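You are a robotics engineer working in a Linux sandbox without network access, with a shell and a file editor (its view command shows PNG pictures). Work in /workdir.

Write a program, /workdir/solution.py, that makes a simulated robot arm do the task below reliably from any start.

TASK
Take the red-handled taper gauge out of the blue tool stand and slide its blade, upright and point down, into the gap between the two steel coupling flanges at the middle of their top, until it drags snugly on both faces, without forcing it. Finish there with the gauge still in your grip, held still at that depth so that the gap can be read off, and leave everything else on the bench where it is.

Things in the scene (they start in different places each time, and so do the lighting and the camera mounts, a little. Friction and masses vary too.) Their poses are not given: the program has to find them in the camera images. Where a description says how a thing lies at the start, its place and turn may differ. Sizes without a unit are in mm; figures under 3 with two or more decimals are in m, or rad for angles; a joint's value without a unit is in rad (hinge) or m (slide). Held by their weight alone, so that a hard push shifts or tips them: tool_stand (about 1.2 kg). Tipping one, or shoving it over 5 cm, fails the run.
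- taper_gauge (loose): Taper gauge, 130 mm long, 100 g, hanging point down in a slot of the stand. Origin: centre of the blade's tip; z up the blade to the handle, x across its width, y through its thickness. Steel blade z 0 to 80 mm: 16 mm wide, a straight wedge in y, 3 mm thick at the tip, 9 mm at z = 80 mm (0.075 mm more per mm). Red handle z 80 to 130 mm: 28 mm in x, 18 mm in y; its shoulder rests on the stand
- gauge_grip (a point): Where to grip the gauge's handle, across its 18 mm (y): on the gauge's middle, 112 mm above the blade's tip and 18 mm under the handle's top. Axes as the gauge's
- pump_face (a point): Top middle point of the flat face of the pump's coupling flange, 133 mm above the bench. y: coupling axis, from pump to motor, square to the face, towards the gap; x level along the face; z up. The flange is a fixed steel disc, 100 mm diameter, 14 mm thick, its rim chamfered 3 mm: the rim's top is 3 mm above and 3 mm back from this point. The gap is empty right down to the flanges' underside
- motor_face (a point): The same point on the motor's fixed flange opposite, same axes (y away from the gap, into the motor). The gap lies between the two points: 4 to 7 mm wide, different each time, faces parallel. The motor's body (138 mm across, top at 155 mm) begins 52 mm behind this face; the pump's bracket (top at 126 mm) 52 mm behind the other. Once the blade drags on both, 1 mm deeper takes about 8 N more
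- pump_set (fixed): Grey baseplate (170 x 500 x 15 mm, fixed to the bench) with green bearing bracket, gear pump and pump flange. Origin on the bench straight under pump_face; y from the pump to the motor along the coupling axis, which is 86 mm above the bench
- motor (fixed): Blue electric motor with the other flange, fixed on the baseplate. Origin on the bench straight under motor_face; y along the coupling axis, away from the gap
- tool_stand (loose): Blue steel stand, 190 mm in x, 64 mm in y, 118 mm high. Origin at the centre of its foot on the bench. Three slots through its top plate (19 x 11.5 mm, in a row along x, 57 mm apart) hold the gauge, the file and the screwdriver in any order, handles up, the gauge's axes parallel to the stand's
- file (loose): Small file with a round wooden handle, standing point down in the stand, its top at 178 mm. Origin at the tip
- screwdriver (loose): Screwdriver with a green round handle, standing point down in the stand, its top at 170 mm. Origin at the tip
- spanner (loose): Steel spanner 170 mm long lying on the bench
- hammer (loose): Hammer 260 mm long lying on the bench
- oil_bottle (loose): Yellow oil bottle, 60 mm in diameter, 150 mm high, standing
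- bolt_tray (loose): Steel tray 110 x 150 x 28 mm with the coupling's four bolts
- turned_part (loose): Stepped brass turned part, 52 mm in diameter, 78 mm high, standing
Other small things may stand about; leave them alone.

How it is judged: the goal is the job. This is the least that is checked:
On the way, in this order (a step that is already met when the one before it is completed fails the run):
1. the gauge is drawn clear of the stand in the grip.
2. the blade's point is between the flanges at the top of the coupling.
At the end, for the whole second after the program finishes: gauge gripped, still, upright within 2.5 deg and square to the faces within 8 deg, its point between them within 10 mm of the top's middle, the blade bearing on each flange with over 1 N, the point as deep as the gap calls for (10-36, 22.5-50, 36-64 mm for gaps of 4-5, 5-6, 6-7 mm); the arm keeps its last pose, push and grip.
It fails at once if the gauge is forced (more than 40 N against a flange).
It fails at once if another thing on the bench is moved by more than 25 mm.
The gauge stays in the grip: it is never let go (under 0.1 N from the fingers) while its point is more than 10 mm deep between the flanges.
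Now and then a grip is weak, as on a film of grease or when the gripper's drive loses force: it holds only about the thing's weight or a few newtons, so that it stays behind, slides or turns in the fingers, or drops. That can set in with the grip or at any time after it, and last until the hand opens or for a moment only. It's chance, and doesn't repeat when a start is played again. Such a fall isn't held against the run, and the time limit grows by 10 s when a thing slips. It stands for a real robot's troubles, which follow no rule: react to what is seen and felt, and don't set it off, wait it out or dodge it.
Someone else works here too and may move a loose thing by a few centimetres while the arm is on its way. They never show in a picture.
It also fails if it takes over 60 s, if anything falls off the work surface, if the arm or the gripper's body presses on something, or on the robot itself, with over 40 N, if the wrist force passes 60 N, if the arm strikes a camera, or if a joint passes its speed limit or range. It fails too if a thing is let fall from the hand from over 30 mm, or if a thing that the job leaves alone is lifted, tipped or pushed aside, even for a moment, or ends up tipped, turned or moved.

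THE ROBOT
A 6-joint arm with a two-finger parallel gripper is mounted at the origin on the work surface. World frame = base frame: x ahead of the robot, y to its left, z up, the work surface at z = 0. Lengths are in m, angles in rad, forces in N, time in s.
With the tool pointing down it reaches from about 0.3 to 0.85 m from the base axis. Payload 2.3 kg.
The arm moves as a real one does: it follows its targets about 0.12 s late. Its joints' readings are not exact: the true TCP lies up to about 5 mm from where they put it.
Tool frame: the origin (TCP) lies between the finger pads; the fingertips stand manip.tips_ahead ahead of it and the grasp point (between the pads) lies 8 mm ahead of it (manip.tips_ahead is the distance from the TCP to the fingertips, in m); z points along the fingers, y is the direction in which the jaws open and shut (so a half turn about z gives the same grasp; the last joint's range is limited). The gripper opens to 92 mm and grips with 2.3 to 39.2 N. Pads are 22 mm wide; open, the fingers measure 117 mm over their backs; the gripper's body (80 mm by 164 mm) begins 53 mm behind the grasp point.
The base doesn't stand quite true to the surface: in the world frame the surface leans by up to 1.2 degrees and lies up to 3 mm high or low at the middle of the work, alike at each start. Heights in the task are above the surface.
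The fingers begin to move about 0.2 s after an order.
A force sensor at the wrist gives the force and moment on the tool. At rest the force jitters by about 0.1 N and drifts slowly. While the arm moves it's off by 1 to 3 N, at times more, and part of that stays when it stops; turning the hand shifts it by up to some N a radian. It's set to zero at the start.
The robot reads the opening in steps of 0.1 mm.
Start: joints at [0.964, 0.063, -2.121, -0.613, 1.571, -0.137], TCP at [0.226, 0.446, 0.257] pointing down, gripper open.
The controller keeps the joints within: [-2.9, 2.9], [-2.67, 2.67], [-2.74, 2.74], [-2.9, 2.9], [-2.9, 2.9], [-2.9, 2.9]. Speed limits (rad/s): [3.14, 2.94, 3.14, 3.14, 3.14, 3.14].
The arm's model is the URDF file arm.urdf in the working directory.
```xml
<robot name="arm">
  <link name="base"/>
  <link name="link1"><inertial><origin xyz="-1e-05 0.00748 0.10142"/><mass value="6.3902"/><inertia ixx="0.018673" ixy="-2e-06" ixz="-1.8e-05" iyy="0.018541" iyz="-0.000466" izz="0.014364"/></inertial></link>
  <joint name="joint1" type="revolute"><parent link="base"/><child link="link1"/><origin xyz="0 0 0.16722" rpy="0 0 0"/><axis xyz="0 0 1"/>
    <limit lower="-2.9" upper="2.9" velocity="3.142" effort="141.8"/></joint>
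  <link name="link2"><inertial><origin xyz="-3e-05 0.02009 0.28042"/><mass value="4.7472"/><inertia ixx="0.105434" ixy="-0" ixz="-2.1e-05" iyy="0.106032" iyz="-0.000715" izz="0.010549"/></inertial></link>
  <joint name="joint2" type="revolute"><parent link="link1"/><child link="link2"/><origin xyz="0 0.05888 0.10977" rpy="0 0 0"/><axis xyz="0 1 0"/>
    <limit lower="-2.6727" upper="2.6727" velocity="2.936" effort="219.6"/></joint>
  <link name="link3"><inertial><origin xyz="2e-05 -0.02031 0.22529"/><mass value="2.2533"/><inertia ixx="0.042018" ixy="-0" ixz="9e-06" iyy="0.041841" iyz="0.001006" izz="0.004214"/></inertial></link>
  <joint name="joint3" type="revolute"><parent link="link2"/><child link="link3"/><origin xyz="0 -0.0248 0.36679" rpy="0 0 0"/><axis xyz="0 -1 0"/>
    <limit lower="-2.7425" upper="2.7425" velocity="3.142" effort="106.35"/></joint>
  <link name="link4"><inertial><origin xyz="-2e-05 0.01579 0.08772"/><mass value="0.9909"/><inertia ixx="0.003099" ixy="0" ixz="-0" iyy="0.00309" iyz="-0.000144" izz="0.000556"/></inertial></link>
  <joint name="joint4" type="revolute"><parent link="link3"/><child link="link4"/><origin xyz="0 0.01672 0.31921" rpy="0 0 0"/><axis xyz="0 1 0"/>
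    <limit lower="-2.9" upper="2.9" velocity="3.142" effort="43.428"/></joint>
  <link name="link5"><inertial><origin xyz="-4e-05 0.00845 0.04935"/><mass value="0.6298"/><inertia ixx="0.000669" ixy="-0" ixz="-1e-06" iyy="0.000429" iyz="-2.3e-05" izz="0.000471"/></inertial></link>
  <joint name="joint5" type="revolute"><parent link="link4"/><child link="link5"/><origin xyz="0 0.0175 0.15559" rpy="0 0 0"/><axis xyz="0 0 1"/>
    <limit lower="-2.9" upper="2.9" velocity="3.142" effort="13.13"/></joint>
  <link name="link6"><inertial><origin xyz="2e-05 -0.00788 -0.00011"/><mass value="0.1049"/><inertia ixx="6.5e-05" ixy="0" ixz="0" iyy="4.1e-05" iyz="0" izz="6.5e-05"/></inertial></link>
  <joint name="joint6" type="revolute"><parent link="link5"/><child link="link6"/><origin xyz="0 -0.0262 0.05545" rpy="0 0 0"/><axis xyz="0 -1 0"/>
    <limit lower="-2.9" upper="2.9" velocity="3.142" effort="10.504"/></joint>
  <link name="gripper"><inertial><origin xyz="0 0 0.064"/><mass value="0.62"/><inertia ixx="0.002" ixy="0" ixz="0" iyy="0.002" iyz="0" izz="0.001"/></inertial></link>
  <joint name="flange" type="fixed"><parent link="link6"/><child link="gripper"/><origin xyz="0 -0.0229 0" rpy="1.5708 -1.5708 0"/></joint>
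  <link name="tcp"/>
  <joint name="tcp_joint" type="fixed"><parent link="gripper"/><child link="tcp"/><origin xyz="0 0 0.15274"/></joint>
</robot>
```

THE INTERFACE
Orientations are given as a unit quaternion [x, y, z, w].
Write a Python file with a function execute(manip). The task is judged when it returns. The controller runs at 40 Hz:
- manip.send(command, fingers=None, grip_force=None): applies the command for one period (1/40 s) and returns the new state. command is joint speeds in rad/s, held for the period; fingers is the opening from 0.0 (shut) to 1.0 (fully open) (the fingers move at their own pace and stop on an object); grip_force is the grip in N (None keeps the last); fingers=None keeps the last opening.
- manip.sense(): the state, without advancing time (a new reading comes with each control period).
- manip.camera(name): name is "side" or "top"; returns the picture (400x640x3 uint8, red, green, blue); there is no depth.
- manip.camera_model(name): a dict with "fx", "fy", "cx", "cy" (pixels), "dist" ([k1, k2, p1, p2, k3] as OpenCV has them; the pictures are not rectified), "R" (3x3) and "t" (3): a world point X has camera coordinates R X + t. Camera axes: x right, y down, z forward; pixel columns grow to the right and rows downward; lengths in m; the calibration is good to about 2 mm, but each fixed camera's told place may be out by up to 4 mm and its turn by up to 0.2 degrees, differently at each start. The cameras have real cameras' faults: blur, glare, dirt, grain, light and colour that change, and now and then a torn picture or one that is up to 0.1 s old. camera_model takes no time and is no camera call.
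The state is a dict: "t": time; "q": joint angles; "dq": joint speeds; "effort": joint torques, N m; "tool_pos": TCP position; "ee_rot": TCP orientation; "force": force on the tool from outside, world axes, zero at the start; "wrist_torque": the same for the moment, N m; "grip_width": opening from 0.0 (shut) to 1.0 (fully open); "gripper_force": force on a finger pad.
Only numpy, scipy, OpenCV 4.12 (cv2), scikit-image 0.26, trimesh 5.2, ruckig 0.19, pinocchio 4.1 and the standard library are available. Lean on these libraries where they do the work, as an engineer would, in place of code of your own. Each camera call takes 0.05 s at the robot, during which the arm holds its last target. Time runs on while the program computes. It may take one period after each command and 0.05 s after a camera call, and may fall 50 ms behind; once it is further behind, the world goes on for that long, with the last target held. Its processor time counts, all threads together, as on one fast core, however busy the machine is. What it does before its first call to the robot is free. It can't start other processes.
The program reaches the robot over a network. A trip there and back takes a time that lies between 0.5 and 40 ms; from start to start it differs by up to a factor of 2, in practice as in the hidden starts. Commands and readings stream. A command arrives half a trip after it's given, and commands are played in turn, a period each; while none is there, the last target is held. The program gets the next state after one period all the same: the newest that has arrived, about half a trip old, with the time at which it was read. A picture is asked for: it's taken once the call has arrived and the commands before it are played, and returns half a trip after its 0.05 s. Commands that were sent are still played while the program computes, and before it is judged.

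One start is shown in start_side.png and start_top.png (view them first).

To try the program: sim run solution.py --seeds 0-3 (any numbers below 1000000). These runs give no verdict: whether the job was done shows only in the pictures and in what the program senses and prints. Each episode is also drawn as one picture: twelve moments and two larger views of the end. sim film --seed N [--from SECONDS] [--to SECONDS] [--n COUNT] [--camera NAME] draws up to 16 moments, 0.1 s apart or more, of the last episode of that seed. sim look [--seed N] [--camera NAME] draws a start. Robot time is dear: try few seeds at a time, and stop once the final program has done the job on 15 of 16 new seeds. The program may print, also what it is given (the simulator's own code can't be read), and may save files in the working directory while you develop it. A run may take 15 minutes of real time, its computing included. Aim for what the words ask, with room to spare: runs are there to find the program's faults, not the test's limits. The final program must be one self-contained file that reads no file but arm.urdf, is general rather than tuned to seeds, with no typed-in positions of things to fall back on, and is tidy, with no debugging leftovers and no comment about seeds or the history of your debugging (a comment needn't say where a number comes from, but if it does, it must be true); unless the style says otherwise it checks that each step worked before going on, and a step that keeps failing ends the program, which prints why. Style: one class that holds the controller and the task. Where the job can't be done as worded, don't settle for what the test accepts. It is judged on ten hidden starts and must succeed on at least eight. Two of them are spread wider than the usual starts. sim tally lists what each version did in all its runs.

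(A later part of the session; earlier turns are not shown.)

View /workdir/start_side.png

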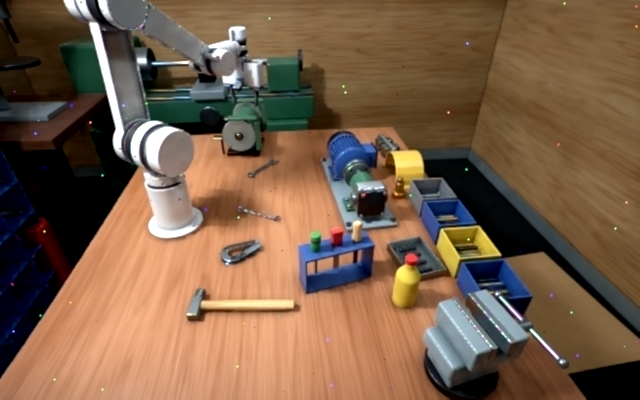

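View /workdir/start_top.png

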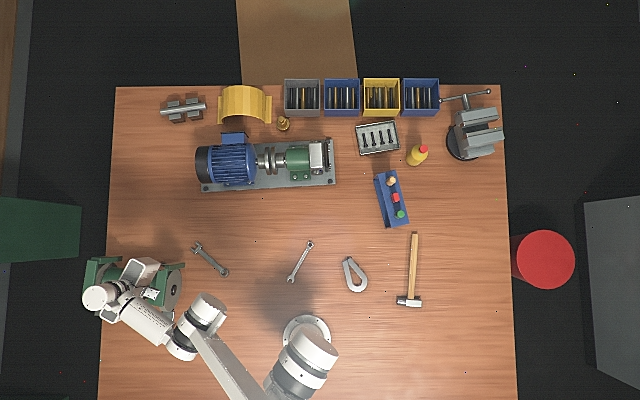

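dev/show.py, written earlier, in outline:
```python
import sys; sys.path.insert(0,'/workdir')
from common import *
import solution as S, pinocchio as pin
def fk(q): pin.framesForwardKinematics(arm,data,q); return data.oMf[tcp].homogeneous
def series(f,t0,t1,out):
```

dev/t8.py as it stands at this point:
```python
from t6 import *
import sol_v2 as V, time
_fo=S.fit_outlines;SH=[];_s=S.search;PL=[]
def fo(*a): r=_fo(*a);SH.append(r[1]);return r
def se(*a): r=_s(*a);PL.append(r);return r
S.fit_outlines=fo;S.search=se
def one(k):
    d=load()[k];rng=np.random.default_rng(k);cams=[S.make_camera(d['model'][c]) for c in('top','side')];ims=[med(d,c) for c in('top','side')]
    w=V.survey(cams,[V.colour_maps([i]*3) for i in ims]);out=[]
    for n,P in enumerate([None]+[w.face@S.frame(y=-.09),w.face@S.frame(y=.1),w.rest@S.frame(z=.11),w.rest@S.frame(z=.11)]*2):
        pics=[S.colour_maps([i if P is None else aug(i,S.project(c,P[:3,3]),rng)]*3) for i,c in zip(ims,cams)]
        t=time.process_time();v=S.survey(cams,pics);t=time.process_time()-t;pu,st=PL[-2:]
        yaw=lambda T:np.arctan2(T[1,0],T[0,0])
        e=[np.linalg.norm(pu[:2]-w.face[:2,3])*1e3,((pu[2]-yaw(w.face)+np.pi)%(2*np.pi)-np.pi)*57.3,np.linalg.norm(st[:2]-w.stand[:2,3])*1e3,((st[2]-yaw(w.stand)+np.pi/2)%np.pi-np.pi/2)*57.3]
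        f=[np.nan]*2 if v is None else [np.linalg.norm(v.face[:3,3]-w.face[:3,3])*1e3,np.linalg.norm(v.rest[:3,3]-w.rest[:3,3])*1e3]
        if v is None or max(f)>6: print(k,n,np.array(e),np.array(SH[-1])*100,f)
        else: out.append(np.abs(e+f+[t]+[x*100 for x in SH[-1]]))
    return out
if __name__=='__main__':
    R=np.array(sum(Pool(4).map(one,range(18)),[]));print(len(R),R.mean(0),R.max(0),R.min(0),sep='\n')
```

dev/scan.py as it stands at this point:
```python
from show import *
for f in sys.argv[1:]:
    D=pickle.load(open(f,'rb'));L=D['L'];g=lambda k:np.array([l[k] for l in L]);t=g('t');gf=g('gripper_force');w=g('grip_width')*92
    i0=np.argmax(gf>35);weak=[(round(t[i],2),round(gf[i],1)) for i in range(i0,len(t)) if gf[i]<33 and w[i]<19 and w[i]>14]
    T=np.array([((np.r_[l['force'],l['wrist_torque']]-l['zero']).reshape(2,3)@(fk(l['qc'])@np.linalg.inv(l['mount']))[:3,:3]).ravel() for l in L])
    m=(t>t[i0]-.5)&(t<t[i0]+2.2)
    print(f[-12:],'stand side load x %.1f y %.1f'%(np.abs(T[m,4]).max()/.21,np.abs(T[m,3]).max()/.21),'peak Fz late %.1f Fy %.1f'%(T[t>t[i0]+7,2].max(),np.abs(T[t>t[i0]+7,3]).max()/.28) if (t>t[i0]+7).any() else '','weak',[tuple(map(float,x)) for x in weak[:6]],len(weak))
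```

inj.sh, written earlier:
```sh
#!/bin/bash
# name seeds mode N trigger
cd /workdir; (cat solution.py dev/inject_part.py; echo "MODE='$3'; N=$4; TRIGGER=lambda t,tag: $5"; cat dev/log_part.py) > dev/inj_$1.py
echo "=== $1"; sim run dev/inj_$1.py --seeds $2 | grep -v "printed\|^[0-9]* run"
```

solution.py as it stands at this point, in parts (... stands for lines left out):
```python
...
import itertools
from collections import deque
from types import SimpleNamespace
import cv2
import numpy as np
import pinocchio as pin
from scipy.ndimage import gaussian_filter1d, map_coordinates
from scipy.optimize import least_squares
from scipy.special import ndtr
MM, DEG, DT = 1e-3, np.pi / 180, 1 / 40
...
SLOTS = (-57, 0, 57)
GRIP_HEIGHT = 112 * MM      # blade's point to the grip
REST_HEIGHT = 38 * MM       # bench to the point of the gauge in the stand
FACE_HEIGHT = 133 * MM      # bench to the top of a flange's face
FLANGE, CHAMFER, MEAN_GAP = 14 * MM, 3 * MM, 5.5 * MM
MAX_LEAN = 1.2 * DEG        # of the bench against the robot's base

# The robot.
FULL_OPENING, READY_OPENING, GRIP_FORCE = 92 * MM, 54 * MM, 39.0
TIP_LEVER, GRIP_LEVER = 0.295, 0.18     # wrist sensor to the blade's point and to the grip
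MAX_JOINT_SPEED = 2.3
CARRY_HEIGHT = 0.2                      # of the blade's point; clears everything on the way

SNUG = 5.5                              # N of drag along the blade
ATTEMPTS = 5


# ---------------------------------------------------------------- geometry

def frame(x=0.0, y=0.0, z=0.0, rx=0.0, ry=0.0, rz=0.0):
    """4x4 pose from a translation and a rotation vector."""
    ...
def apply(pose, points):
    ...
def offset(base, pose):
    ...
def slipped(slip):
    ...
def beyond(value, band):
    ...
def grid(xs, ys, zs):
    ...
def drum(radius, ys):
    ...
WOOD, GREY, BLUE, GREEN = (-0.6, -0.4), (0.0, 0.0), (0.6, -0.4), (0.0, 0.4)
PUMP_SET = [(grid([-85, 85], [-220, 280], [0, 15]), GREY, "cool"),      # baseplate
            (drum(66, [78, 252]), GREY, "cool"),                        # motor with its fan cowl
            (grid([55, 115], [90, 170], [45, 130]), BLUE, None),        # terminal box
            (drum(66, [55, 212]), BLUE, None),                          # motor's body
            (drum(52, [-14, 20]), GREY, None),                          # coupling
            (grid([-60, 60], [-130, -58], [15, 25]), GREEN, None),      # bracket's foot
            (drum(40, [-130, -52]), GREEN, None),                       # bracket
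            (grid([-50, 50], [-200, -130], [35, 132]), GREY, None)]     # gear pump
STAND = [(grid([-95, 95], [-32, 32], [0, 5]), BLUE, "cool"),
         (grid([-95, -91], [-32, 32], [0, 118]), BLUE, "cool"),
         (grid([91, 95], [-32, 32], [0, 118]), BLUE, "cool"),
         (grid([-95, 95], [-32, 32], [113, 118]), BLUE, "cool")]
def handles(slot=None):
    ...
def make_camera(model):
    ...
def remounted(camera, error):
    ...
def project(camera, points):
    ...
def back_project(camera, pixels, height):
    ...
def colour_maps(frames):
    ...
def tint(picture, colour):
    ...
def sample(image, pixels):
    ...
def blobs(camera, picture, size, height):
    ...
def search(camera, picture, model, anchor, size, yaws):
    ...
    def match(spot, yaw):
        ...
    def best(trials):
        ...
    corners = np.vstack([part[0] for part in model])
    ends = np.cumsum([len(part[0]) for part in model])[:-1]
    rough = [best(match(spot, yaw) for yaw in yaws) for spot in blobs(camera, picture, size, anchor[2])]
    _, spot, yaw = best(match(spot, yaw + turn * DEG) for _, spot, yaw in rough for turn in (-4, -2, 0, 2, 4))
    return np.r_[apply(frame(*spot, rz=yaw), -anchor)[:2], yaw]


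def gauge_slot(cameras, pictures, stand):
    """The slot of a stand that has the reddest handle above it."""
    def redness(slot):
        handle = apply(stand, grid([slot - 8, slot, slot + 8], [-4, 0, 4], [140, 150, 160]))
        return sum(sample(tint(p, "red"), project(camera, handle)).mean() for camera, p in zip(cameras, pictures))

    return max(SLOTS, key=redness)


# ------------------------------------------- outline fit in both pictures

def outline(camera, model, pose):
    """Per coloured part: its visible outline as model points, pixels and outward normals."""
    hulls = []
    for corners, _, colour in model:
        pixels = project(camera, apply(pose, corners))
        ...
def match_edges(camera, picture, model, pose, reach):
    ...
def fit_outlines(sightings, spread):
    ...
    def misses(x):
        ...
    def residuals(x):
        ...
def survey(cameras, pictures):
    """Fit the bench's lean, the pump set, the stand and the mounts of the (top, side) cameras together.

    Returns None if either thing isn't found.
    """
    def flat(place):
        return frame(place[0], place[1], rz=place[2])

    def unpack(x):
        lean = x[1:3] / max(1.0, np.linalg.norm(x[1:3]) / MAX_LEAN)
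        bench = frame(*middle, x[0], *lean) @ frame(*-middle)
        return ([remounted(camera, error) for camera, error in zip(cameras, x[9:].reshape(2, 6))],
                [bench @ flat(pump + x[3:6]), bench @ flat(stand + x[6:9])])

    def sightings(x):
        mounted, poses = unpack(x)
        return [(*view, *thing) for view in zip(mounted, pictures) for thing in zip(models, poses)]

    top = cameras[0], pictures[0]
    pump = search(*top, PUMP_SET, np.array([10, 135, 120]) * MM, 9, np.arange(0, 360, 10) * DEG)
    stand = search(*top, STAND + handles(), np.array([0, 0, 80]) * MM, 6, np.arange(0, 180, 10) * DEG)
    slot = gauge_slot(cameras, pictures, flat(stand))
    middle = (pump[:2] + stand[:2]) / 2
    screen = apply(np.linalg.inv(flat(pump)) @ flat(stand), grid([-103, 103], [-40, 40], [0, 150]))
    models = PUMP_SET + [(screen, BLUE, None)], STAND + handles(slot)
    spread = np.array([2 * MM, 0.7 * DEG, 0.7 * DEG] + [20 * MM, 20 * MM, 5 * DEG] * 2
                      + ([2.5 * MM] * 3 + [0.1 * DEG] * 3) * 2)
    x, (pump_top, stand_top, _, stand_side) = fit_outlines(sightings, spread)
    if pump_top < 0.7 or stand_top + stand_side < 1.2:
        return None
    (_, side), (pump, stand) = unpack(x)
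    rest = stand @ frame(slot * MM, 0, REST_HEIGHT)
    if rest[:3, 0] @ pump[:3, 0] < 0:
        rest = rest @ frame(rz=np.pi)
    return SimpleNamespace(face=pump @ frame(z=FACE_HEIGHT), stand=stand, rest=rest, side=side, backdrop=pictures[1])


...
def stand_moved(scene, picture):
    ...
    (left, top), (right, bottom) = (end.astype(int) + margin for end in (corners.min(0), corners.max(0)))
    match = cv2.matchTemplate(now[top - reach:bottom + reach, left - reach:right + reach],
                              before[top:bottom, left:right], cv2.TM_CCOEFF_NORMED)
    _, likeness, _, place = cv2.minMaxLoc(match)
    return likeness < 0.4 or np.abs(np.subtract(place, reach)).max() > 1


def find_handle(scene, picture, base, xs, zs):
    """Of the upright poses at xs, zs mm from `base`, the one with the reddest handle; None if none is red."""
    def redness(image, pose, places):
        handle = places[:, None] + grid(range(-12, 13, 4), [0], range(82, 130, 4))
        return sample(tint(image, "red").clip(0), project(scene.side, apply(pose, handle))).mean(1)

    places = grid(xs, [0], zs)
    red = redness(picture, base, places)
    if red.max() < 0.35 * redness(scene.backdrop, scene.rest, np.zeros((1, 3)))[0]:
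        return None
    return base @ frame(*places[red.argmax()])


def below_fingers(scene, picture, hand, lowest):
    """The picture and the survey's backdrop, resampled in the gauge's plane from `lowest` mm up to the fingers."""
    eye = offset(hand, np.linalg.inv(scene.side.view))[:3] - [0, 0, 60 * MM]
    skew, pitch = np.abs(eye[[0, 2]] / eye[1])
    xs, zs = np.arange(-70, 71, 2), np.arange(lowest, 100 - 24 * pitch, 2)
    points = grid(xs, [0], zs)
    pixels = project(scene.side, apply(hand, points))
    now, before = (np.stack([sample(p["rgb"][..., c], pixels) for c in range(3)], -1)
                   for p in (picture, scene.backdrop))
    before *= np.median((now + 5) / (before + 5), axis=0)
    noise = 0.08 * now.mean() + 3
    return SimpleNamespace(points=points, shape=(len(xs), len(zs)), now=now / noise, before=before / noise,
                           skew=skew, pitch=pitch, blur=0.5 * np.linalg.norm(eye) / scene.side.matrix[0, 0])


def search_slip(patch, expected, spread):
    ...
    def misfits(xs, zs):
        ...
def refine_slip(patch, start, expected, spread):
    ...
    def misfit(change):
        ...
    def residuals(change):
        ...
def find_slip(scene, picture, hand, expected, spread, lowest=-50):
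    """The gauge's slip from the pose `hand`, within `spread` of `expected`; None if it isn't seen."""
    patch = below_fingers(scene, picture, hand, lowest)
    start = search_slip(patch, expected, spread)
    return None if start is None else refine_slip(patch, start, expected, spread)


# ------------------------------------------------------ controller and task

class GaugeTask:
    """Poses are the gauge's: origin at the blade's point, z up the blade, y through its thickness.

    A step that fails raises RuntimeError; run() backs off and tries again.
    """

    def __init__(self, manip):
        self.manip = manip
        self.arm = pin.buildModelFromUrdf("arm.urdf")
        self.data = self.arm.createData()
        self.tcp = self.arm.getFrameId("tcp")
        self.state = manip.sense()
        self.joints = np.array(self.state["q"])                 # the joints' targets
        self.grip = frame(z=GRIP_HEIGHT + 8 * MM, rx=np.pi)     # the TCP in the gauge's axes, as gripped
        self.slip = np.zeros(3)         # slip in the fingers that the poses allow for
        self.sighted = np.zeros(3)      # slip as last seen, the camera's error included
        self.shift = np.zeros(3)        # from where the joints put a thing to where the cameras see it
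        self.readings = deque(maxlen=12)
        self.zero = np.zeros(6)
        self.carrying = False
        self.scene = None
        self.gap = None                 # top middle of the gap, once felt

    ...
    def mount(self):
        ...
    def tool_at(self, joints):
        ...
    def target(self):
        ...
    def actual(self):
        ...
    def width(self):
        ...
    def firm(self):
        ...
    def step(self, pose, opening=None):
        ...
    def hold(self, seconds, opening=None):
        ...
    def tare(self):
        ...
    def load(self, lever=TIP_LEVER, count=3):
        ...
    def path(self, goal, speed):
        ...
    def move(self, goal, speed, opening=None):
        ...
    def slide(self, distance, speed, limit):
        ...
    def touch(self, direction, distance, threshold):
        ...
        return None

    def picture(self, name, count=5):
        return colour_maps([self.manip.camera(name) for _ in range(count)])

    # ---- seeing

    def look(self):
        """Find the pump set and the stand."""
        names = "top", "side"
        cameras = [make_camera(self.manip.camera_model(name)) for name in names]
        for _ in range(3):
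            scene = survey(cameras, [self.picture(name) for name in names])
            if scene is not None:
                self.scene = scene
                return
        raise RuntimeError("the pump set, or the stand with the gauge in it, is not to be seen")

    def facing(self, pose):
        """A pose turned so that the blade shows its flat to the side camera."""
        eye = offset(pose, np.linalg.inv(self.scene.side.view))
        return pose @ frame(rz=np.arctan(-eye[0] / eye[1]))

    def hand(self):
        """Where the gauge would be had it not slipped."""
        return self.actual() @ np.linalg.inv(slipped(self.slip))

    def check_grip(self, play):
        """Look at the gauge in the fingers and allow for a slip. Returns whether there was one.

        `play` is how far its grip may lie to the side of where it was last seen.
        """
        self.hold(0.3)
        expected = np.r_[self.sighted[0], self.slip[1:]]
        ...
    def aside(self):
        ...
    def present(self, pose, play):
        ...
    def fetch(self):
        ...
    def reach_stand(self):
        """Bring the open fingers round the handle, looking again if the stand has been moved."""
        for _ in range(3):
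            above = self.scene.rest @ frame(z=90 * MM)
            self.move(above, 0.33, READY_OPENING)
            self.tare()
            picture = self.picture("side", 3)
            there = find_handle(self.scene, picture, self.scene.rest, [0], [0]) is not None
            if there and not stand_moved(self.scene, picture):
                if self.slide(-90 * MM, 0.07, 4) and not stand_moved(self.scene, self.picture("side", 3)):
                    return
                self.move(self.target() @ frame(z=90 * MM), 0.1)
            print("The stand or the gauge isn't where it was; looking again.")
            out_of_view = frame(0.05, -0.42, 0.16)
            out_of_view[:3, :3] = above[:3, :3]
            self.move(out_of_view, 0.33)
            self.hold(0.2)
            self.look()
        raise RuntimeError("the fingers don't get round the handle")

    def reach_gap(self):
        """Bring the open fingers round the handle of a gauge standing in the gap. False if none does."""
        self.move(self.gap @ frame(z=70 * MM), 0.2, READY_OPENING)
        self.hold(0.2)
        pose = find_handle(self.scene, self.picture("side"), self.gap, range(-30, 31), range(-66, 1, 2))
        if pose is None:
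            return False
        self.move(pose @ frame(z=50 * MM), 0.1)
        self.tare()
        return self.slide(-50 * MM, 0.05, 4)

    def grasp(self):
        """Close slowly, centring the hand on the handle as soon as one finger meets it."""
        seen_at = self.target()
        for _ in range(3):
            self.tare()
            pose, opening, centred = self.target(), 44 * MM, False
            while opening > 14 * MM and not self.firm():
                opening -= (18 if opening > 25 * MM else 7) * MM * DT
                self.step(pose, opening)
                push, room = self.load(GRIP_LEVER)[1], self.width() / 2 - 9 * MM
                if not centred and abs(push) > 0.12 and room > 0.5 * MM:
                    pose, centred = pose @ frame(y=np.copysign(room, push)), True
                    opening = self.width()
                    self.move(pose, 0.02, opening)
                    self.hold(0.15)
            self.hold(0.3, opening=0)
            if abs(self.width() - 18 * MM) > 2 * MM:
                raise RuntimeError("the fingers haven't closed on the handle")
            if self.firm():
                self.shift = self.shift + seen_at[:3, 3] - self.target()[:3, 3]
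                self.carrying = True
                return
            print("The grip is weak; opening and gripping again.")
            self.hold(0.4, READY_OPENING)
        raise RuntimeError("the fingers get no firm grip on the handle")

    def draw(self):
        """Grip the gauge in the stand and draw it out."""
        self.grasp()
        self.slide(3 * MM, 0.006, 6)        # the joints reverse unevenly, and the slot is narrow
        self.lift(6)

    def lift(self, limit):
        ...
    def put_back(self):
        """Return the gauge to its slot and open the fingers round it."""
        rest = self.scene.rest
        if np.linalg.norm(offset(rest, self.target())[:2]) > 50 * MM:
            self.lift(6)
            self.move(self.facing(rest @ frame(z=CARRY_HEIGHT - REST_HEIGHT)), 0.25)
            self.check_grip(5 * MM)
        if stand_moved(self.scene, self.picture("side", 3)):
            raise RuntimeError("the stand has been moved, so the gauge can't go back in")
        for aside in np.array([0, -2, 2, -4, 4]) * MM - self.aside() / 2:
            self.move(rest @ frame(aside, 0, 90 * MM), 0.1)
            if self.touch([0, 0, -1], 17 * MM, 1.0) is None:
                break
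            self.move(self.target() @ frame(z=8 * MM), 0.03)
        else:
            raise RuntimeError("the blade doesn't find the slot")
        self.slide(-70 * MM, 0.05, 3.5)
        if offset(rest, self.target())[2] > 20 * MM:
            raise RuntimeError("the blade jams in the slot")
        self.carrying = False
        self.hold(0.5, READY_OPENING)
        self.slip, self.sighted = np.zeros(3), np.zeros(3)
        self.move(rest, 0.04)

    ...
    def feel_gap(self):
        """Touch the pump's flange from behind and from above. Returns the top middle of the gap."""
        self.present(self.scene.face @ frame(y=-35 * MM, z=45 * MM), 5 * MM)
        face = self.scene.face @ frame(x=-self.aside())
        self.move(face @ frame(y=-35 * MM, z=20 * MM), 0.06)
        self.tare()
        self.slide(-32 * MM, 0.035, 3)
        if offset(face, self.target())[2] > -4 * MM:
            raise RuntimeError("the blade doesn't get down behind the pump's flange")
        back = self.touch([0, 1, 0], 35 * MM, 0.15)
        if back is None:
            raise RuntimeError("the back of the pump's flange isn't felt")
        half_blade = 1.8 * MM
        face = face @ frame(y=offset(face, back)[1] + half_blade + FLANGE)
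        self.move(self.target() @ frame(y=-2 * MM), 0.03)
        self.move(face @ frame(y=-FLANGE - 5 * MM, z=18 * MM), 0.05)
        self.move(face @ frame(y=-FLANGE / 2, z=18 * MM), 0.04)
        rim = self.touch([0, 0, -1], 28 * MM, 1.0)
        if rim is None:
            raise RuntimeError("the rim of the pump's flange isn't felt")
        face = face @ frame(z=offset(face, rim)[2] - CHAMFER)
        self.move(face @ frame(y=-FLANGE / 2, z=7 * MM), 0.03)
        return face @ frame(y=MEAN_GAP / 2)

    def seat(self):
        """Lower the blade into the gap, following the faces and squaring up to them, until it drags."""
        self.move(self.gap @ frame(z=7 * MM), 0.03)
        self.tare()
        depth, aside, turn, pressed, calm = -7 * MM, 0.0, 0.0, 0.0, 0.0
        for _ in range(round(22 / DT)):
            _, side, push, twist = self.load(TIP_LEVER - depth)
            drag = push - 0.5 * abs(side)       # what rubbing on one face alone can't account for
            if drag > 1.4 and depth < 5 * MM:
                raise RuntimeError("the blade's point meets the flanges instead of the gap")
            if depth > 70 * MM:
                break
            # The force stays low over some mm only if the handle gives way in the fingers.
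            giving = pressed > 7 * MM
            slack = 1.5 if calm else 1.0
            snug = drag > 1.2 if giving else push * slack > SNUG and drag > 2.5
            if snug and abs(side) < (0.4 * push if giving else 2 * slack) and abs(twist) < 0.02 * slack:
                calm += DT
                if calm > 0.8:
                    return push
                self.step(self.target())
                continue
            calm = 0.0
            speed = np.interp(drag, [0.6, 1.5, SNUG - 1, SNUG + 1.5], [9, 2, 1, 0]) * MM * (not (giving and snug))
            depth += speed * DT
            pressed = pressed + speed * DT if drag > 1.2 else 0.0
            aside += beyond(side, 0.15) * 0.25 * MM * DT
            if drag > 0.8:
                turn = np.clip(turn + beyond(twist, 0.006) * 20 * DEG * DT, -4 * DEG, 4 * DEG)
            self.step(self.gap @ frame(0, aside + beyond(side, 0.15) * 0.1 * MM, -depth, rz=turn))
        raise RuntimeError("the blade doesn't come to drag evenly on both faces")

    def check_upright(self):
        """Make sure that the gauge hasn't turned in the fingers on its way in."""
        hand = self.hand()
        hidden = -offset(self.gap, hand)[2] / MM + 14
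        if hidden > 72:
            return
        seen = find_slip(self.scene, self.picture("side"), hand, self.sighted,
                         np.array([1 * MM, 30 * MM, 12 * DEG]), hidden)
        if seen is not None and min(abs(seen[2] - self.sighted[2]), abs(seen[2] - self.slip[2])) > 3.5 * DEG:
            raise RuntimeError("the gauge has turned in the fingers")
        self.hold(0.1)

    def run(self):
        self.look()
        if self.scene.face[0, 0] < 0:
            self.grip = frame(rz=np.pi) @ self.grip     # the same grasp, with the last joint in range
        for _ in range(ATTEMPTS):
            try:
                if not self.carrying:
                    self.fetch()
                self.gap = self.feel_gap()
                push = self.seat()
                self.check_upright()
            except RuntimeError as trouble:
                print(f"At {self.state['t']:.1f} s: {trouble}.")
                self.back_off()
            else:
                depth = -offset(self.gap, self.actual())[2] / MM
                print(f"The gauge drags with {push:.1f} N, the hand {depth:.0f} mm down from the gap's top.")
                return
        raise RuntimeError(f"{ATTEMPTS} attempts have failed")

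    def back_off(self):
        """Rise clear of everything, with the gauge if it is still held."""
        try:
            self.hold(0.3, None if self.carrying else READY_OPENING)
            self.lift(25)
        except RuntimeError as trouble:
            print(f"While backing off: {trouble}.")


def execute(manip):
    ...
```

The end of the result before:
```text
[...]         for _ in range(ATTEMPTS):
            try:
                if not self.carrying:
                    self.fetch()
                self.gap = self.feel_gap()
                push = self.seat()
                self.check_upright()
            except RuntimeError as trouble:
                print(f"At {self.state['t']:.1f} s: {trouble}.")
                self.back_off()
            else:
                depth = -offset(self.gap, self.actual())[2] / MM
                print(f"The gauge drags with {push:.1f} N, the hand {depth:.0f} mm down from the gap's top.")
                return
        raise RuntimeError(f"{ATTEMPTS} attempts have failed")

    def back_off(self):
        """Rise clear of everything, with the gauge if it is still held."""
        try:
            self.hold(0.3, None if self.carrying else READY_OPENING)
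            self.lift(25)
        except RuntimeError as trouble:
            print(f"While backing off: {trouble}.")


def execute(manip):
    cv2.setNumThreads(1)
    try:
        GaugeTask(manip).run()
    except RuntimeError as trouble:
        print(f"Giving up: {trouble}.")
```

```bash
cd /workdir/dev; python - <<'E'
from show import *
np.set_printoptions(precision=2,suppress=True,linewidth=200)
Z=[];Y=[];G=[];MU=[]
for f in glob.glob('old4/*')+glob.glob('logs/*'):
    D=pickle.load(open(f,'rb'));L=D['L']
    T=np.array([((np.r_[l['force'],l['wrist_torque']]-l['zero']).reshape(2,3)@(fk(l['qc'])@np.linalg.inv(l['mount']))[:3,:3]).ravel() for l in L])
    F=np.array([T[max(i-2,0):i+1].mean(0) for i in range(len(T))]);tag=[l['tag'] for l in L]
    import itertools;i=0;k=0
    for t,g in itertools.groupby(tag):
        n=len(list(g));s=F[i:i+n];i+=n
        if t.startswith('touch<feel'):
            (Y if k%2==0 else Z).append((-s[:-5,3]/.295).max() if k%2==0 else s[:-6,2].max());k+=1
        if t.startswith('grasp') and n>45: G.append(np.abs(s[2:30,3]).max()/.18)
        if t=='seat':
            Z.append(s[:50,2].max());y=np.abs(s[:,3])/.26;e=np.argmax(s[:,2]-.5*y>.8)-8;m=y[:e]>1
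            if m.sum()>12: MU.append(s[:e,2][m].mean()/y[:e][m].mean())
print('Fz free',np.sort(Z)[-6:],len(Z));print('Fy free',np.sort(Y)[-6:]);print('grasp free',np.sort(G)[-6:]);print('mu',np.sort(MU))
E
```

```text
Fz free [0.48 0.48 0.49 0.55 0.71 0.74] 42
Fy free [0.05 0.05 0.07 0.07 0.07 0.11]
grasp free [0.05 0.05 0.05 0.05 0.06 0.07]
mu [0.17 0.18 0.22 0.23 0.25 0.27 0.3  0.34 0.34 0.35 0.37 0.38 0.39 0.39]
```

```bash
cd /workdir; python - <<'E'
s=open('solution.py').read()
def rep(a,b,n=1):
    global s
    assert s.count(a)==n,(a,s.count(a))
    s=s.replace(a,b)
rep('''SNUG = 5.5                              # N of drag along the blade
''','''# Forces in N.
SIDE_TOUCH, POINT_TOUCH = 0.25, 1.4     # a contact across the blade, and along it
SNUG = 5.5                              # drag along the seated blade

''')
rep("17 * MM, 1.0)","17 * MM, POINT_TOUCH)");rep("28 * MM, 1.0)","28 * MM, POINT_TOUCH)");rep("35 * MM, 0.15)","35 * MM, SIDE_TOUCH)")
# redness
rep('''def gauge_slot(cameras, pictures, stand):
    """The slot of a stand that has the reddest handle above it."""
    def redness(slot):
        handle = apply(stand, grid([slot - 8, slot, slot + 8], [-4, 0, 4], [140, 150, 160]))
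        return sum(sample(tint(p, "red"), project(camera, handle)).mean() for camera, p in zip(cameras, pictures))

    return max(SLOTS, key=redness)
''','''def redness(camera, picture, base, places):
    """How red the handle's place is, for a gauge upright at each of some places in the axes of `base`."""
    handle = places[:, None] + grid(range(-12, 13, 4), [0], range(82, 130, 4))
    return sample(tint(picture, "red"), project(camera, apply(base, handle))).mean(1)
''')
rep('''    slot = gauge_slot(cameras, pictures, flat(stand))
''','''    slots = grid(SLOTS, [0], [REST_HEIGHT / MM])
    slot = SLOTS[sum(redness(*view, flat(stand), slots) for view in zip(cameras, pictures)).argmax()]
''')
rep('''    return SimpleNamespace(face=pump @ frame(z=FACE_HEIGHT), stand=stand, rest=rest, side=side, backdrop=pictures[1])
''','''    return SimpleNamespace(face=pump @ frame(z=FACE_HEIGHT), stand=stand, rest=rest, side=side, backdrop=pictures[1])
''')
a=s.index("def find_handle");b=s.index("def below_fingers")
s=s[:a]+'''def handle_contrast(camera, picture, base, places):
    """How much redder the handle's place is than the strips to either side of it."""
    beside = [redness(camera, picture, base @ frame(x=x * MM), places) for x in (-28, 28)]
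    return redness(camera, picture, base, places) - np.mean(beside, 0)


'''+s[b:]
open('/tmp/try.py','w').write(s)
E
cd dev; python - <<'E'
import sys;sys.path.insert(0,'/tmp')
import importlib;S2=importlib.import_module('try')
from show import *
cm=lambda p:S.colour_maps([p['rgb']]*3);o=np.zeros((1,3));A=[]
for f in sorted(glob.glob('old3/*')+glob.glob('old4/*')+glob.glob('logs/*')):
    D=pickle.load(open(f,'rb'));sc=D['scene']
    if not hasattr(sc,'rest'): sc.rest=sc.stand@S.frame(sc.slot/1e3,0,.038)
    P=[p for p in D['PIC'] if p['name']=='side'];sl=S.grid([-57,0,57],[0],[38])
    A.append([S2.redness(sc.side,sc.backdrop,sc.rest,o)[0],S2.redness(sc.side,cm(P[1]),sc.rest,o)[0],S2.redness(sc.side,cm(P[-1]),sc.stand,sl).max()])
print(np.array(A).T.round(2))
E
```

```text
[[ 0.68  0.83  0.66  0.22  0.74  0.67  1.    0.79  0.91  0.55  0.83  0.25
   0.6   1.01  0.67  0.74  0.22  0.83  0.68  0.23  0.41  0.71  1.01  0.23
   0.74  0.83  0.74  0.66]
 [ 0.77  0.75  0.65  0.22  0.77  0.71  1.02  0.87  0.95  0.58  0.85  0.2
   0.64  1.04  0.67  0.81  0.19  0.87  0.84  0.48  0.41  0.71  1.04  0.49
   0.81  0.86  0.81  0.66]
 [-0.07 -0.06 -0.03 -0.   -0.04  0.05  0.04 -0.05 -0.05 -0.09 -0.09 -0.02
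   0.04 -0.05 -0.04 -0.04 -0.   -0.05 -0.07 -0.04 -0.02  0.06 -0.05 -0.04
  -0.04 -0.06 -0.04 -0.03]]
```

```bash
cd /workdir; python - <<'E'
s=open('/tmp/try.py').read()
def rep(a,b,n=1):
    global s
    assert s.count(a)==n,(a,s.count(a))
    s=s.replace(a,b)
rep('''    return sample(tint(picture, "red"), project(camera, apply(base, handle))).mean(1)''','''    return sample(tint(picture, "red").clip(0), project(camera, apply(base, handle))).mean(1)''')
a=s.index("def handle_contrast");b=s.index("def below_fingers")
s=s[:a]+s[b:]
rep('''        self.scene = None
''','''        self.scene = None
        self.red = None                 # redness of the handle in the first side picture
''')
a=s.index("    def look(self):");b=s.index("    def facing")
s=s[:a]+'''    def look(self):
        """Find the pump set, and the stand with the gauge in it."""
        names = "top", "side"
        cameras = [make_camera(self.manip.camera_model(name)) for name in names]
        for _ in range(3):
            self.scene = scene = survey(cameras, [self.picture(name) for name in names])
            if scene is not None:
                break
        else:
            raise LookupError("the pump set or the stand is not to be seen")
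        if self.red is None:
            self.red = redness(scene.side, scene.backdrop, scene.rest, np.zeros((1, 3)))[0]
        elif self.find_handle(scene.backdrop, scene.rest) is None:
            raise LookupError("the gauge has fallen, and stands neither in the stand nor in the gap")

    def find_handle(self, picture, base, xs=(0,), zs=(0,)):
        """Of the upright poses at xs, zs mm from `base`, the one with the reddest handle; None if none is red."""
        places = grid(xs, [0], zs)
        red = redness(self.scene.side, picture, base, places)
        return base @ frame(*places[red.argmax()]) if red.max() >= 0.35 * self.red else None

'''+s[b:]
rep('''            there = find_handle(self.scene, picture, self.scene.rest, [0], [0]) is not None
            if there and not stand_moved(self.scene, picture):''','''            if self.find_handle(picture, self.scene.rest) is not None and not stand_moved(self.scene, picture):''')
rep('''find_handle(self.scene, self.picture("side"), self.gap''','''self.find_handle(self.picture("side"), self.gap''')
rep('''    except RuntimeError as trouble:
        print(f"Giving up''','''    except (RuntimeError, LookupError) as trouble:
        print(f"Giving up''')
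rep("A step that fails raises RuntimeError; run() backs off and tries again.","A step that fails raises RuntimeError; run() backs off and tries again. A thing\n    that can't be found raises LookupError, which ends the run.")
a=s.index("    def grasp(self):");b=s.index("    def draw(self):")
s=s[:a]+'''    def close(self):
        """Close slowly, centring the hand on the handle as soon as one finger meets it."""
        self.tare()
        pose, opening, centrings = self.target(), 44 * MM, [0.5 * MM, 2 * MM, 2 * MM]
        while opening > 14 * MM and not self.firm():
            opening -= (18 if opening > 25 * MM else 7) * MM * DT
            self.step(pose, opening)
            push, room = self.load(GRIP_LEVER)[1], self.width() / 2 - 9 * MM
            if abs(push) > 0.12 and centrings and room > centrings[0]:
                centrings.pop(0)
                pose, opening = pose @ frame(y=np.copysign(room, push)), self.width()
                self.move(pose, 0.02, opening)
                self.hold(0.15)
        self.hold(0.3, opening=0)

    def grasp(self):
        """Get a firm grip on the handle, and note how far it was from where the cameras saw it."""
        seen_at = self.target()
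        for _ in range(3):
            self.close()
            if abs(self.width() - 18 * MM) > 2 * MM:
                raise RuntimeError("the fingers haven't closed on the handle")
            if self.firm():
                self.shift = self.shift + seen_at[:3, 3] - self.target()[:3, 3]
                self.carrying = True
                return
            print("The grip is weak; opening and gripping again.")
            self.hold(0.4, READY_OPENING)
        raise RuntimeError("the fingers get no firm grip on the handle")

'''+s[b:]
rep('''        pose, opening, centrings = self.target(), 44 * MM, [0.5 * MM, 2 * MM, 2 * MM]
''','''        pose, opening = self.target(), 44 * MM
        centrings = [0.5 * MM, 2 * MM, 2 * MM]      # the least offset worth a first, second and third move
''')
a=s.index("    def seat(self):");b=s.index("    def check_upright")
s=s[:a]+'''    def seat(self):
        """Lower the blade into the gap, following the faces and squaring up to them, until it rests snugly.

        Returns the push along the blade and the depth of its point.
        """
        self.move(self.gap @ frame(z=7 * MM), 0.03)
        self.tare()
        depth, aside, turn = -7 * MM, 0.0, 0.0
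        pressed, calm = 0.0, 0.0                # travel under drag; time at rest
        for _ in range(round(22 / DT)):
            _, side, push, twist = self.load(TIP_LEVER - depth)
            drag = push - 0.5 * abs(side)       # more than rubbing on one face can account for
            if drag > POINT_TOUCH and depth < 5 * MM:
                raise RuntimeError("the blade's point meets the flanges instead of the gap")
            if depth > 75 * MM:
                break

            # A drag that doesn't rise over several mm is all the grip can give: the handle is sliding.
            sliding = pressed > 7 * MM
            slack = 1.5 if calm else 1.0
            tight = sliding or (push * slack > SNUG and drag > 2.5)
            even = abs(side) < min(2.0, 0.4 * push) * slack and abs(twist) < 0.02 * slack
            if tight and even and drag > 1.2:
                calm += DT
                if calm > 0.8:
                    return push, depth - (pressed if sliding else 0.0)
                self.step(self.target())
                continue

            calm = 0.0
            speed = 0.0 if sliding else np.interp(drag, [0.6, 1.5, SNUG - 1, SNUG + 1.5], [9, 2, 1, 0]) * MM
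            depth += speed * DT
            pressed = pressed + speed * DT if drag > 1.2 else 0.0
            aside += beyond(side, 0.15) * 0.25 * MM * DT
            if drag > 0.8:
                turn = np.clip(turn + beyond(twist, 0.006) * 20 * DEG * DT, -4 * DEG, 4 * DEG)
            self.step(self.gap @ frame(0, aside + beyond(side, 0.15) * 0.1 * MM, -depth, rz=turn))
        raise RuntimeError("the blade doesn't come to drag evenly on both faces")

'''+s[b:]
rep("push = self.seat()","push, depth = self.seat()")
rep('''                depth = -offset(self.gap, self.actual())[2] / MM
                print(f"The gauge drags with {push:.1f} N, the hand {depth:.0f} mm down from the gap's top.")''','''                print(f"The gauge drags on both faces with {push:.1f} N, about {depth / MM:.0f} mm deep.")''')
rep("# ------------------------------------------- outline fit","# ------------------------------------------- outline fit")
open('solution.py','w').write(s)
E
cd dev; OMP_NUM_THREADS=1 python t8.py; python - <<'E'
from show import *
cm=lambda p:S.colour_maps([p['rgb']]*3);o=np.zeros((1,3));A=[]
for f in sorted(glob.glob('old3/*')+glob.glob('old4/*')+glob.glob('logs/*')):
    D=pickle.load(open(f,'rb'));sc=D['scene']
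    if not hasattr(sc,'rest'): sc.rest=sc.stand@S.frame(sc.slot/1e3,0,.038)
    P=[p for p in D['PIC'] if p['name']=='side'];b=S.redness(sc.side,sc.backdrop,sc.rest,o)[0]
    A.append([S.redness(sc.side,cm(P[1]),sc.rest,o)[0]/b,S.redness(sc.side,cm(P[-1]),sc.stand,S.grid([-57,0,57],[0],[38])).max()/b])
print(np.min(A,0),np.max(A,0))
E
cd ..; mv dev/logs/* dev/old4
dev/inj.sh droptransit 30 open 20 "tag.startswith('move<present<feel_gap') and offset(t.scene.rest,t.target())[1]>.07" > /tmp/1 &
dev/inj.sh greaselate 31 grease 0 "tag=='seat'" > /tmp/2 &
dev/inj.sh slide 32 open 2 "tag.startswith('move<present<feel_gap')" > /tmp/3 &
dev/inj.sh moved 33 moved "(-.025,-.015)" "False" > /tmp/4 &
wait; cat /tmp/[1-4]; cd dev; python scan.py logs/*
```

```text
6 8 [  7.9  -0.2 568.8 -63.8] [99.1 34.7 81.8 31.6] [nan, nan]
13 7 [  3.3   1.  465.5 -38.4] [88.5 37.1 44.1 39.2] [nan, nan]
160
[ 6.6  1.5  4.9  2.1  1.5  1.3  1.3 95.5 93.1 73.3 81.8]
[ 15.7   3.9  14.   15.8   4.4   4.1   1.4 100.  100.  100.   98.4]
[ 0.4  0.   0.9  0.2  0.   0.   1.  77.1 71.  27.9 55.1]
[8.1593448e-01 3.4078435e-05] [2.0554466  0.17004746]
=== droptransit
seed 30: ran (22.27 s, 2.95 s of it while the program computed)
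  peaks (forces smoothed over 0.04 s; joint_speed as a share of its limit): {'wrist_N': 1.46, 'joint_speed': 0.54}
      13.7 seen check_grip [-0.8  1.1  0.2]
      inject open at 14.45
    At 15.2 s: the gauge slipped out of the fingers.
    The stand or the gauge isn't where it was; looking again.
    Giving up: the gauge has fallen, and stands neither in the stand nor in the gap.
      log /workdir/dev/logs/22222419.pkl
seed 30 drawn, picture: /workdir/pics/film_56_30.png
=== greaselate
seed 31: ran (40.37 s, 1.51 s of it while the program computed)
  peaks (forces smoothed over 0.04 s; joint_speed as a share of its limit): {'wrist_N': 4.41, 'joint_speed': 0.5}
      13.8 seen check_grip [-1.   3.9  0.5]
      16.1 seen check_grip [-1.2  4.1  1. ]
      gap [ 3.2 -1.1  1.2] shift [-0.1  1.9 -0. ]
      inject grease at 25.0583
      37.5 seen check_upright [-1.2 10.8  0.6]
    The gauge drags on both faces with 5.2 N, about 19 mm deep.
      end [  0.7  -0.3 -25.6   0.   -0.1   0.2] [0.1 0.  5.2 0.4] gf 39.0
      log /workdir/dev/logs/22223970.pkl
seed 31 drawn, picture: /workdir/pics/film_55_31.png
=== slide
seed 32: ran (21.44 s, 2.88 s of it while the program computed)
  peaks (forces smoothed over 0.04 s; joint_speed as a share of its limit): {'wrist_N': 1.33, 'joint_speed': 0.47}
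      13.6 seen check_grip [-2.1  3.1  0.3]
      inject open at 13.6083
    At 14.2 s: the gauge slipped out of the fingers.
    The stand or the gauge isn't where it was; looking again.
    Giving up: the gauge has fallen, and stands neither in the stand nor in the gap.
      log /workdir/dev/logs/22222411.pkl
seed 32 drawn, picture: /workdir/pics/film_54_32.png
=== moved
seed 33: ran (39.02 s, 2.81 s of it while the program computed)
  peaks (forces smoothed over 0.04 s; joint_speed as a share of its limit): {'wrist_N': 5.2, 'joint_speed': 0.52}
    The stand or the gauge isn't where it was; looking again.
      19.1 seen check_grip [-0.5  0.2 -0.2]
      21.1 seen check_grip [0.1 2.5 0.6]
      gap [ 1.1 -0.2  1.9] shift [ 0.2  1.2 -0. ]
      36.1 seen check_upright [ 0.1  1.7 -0.2]
    The gauge drags on both faces with 6.6 N, about 33 mm deep.
      end [  0.9   0.  -32.1   0.   -0.1   0.3] [0.6 0.  6.6 1.2] gf 39.0
      log /workdir/dev/logs/22223969.pkl
seed 33 drawn, picture: /workdir/pics/film_53_33.png
22222411.pkl stand side load x 0.2 y 0.4 peak Fz late 2.2 Fy 0.2 weak [(14.08, 0.0), (14.11, 0.0), (14.13, 0.0), (14.16, 0.0), (14.18, 0.0), (14.56, 0.0)] 7
22222419.pkl stand side load x 0.1 y 0.4 peak Fz late 2.6 Fy 0.2 weak [(14.68, 0.0), (14.7, 0.0), (15.18, 0.0), (15.2, 0.0), (15.22, 0.0), (15.6, 0.0)] 7
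22223969.pkl stand side load x 0.4 y 0.3 peak Fz late 6.7 Fy 2.0 weak [] 0
22223970.pkl stand side load x 0.2 y 0.3 peak Fz late 5.6 Fy 2.1 weak [] 0
```

View /workdir/pics/film_56_30.png

View /workdir/pics/film_54_32.png

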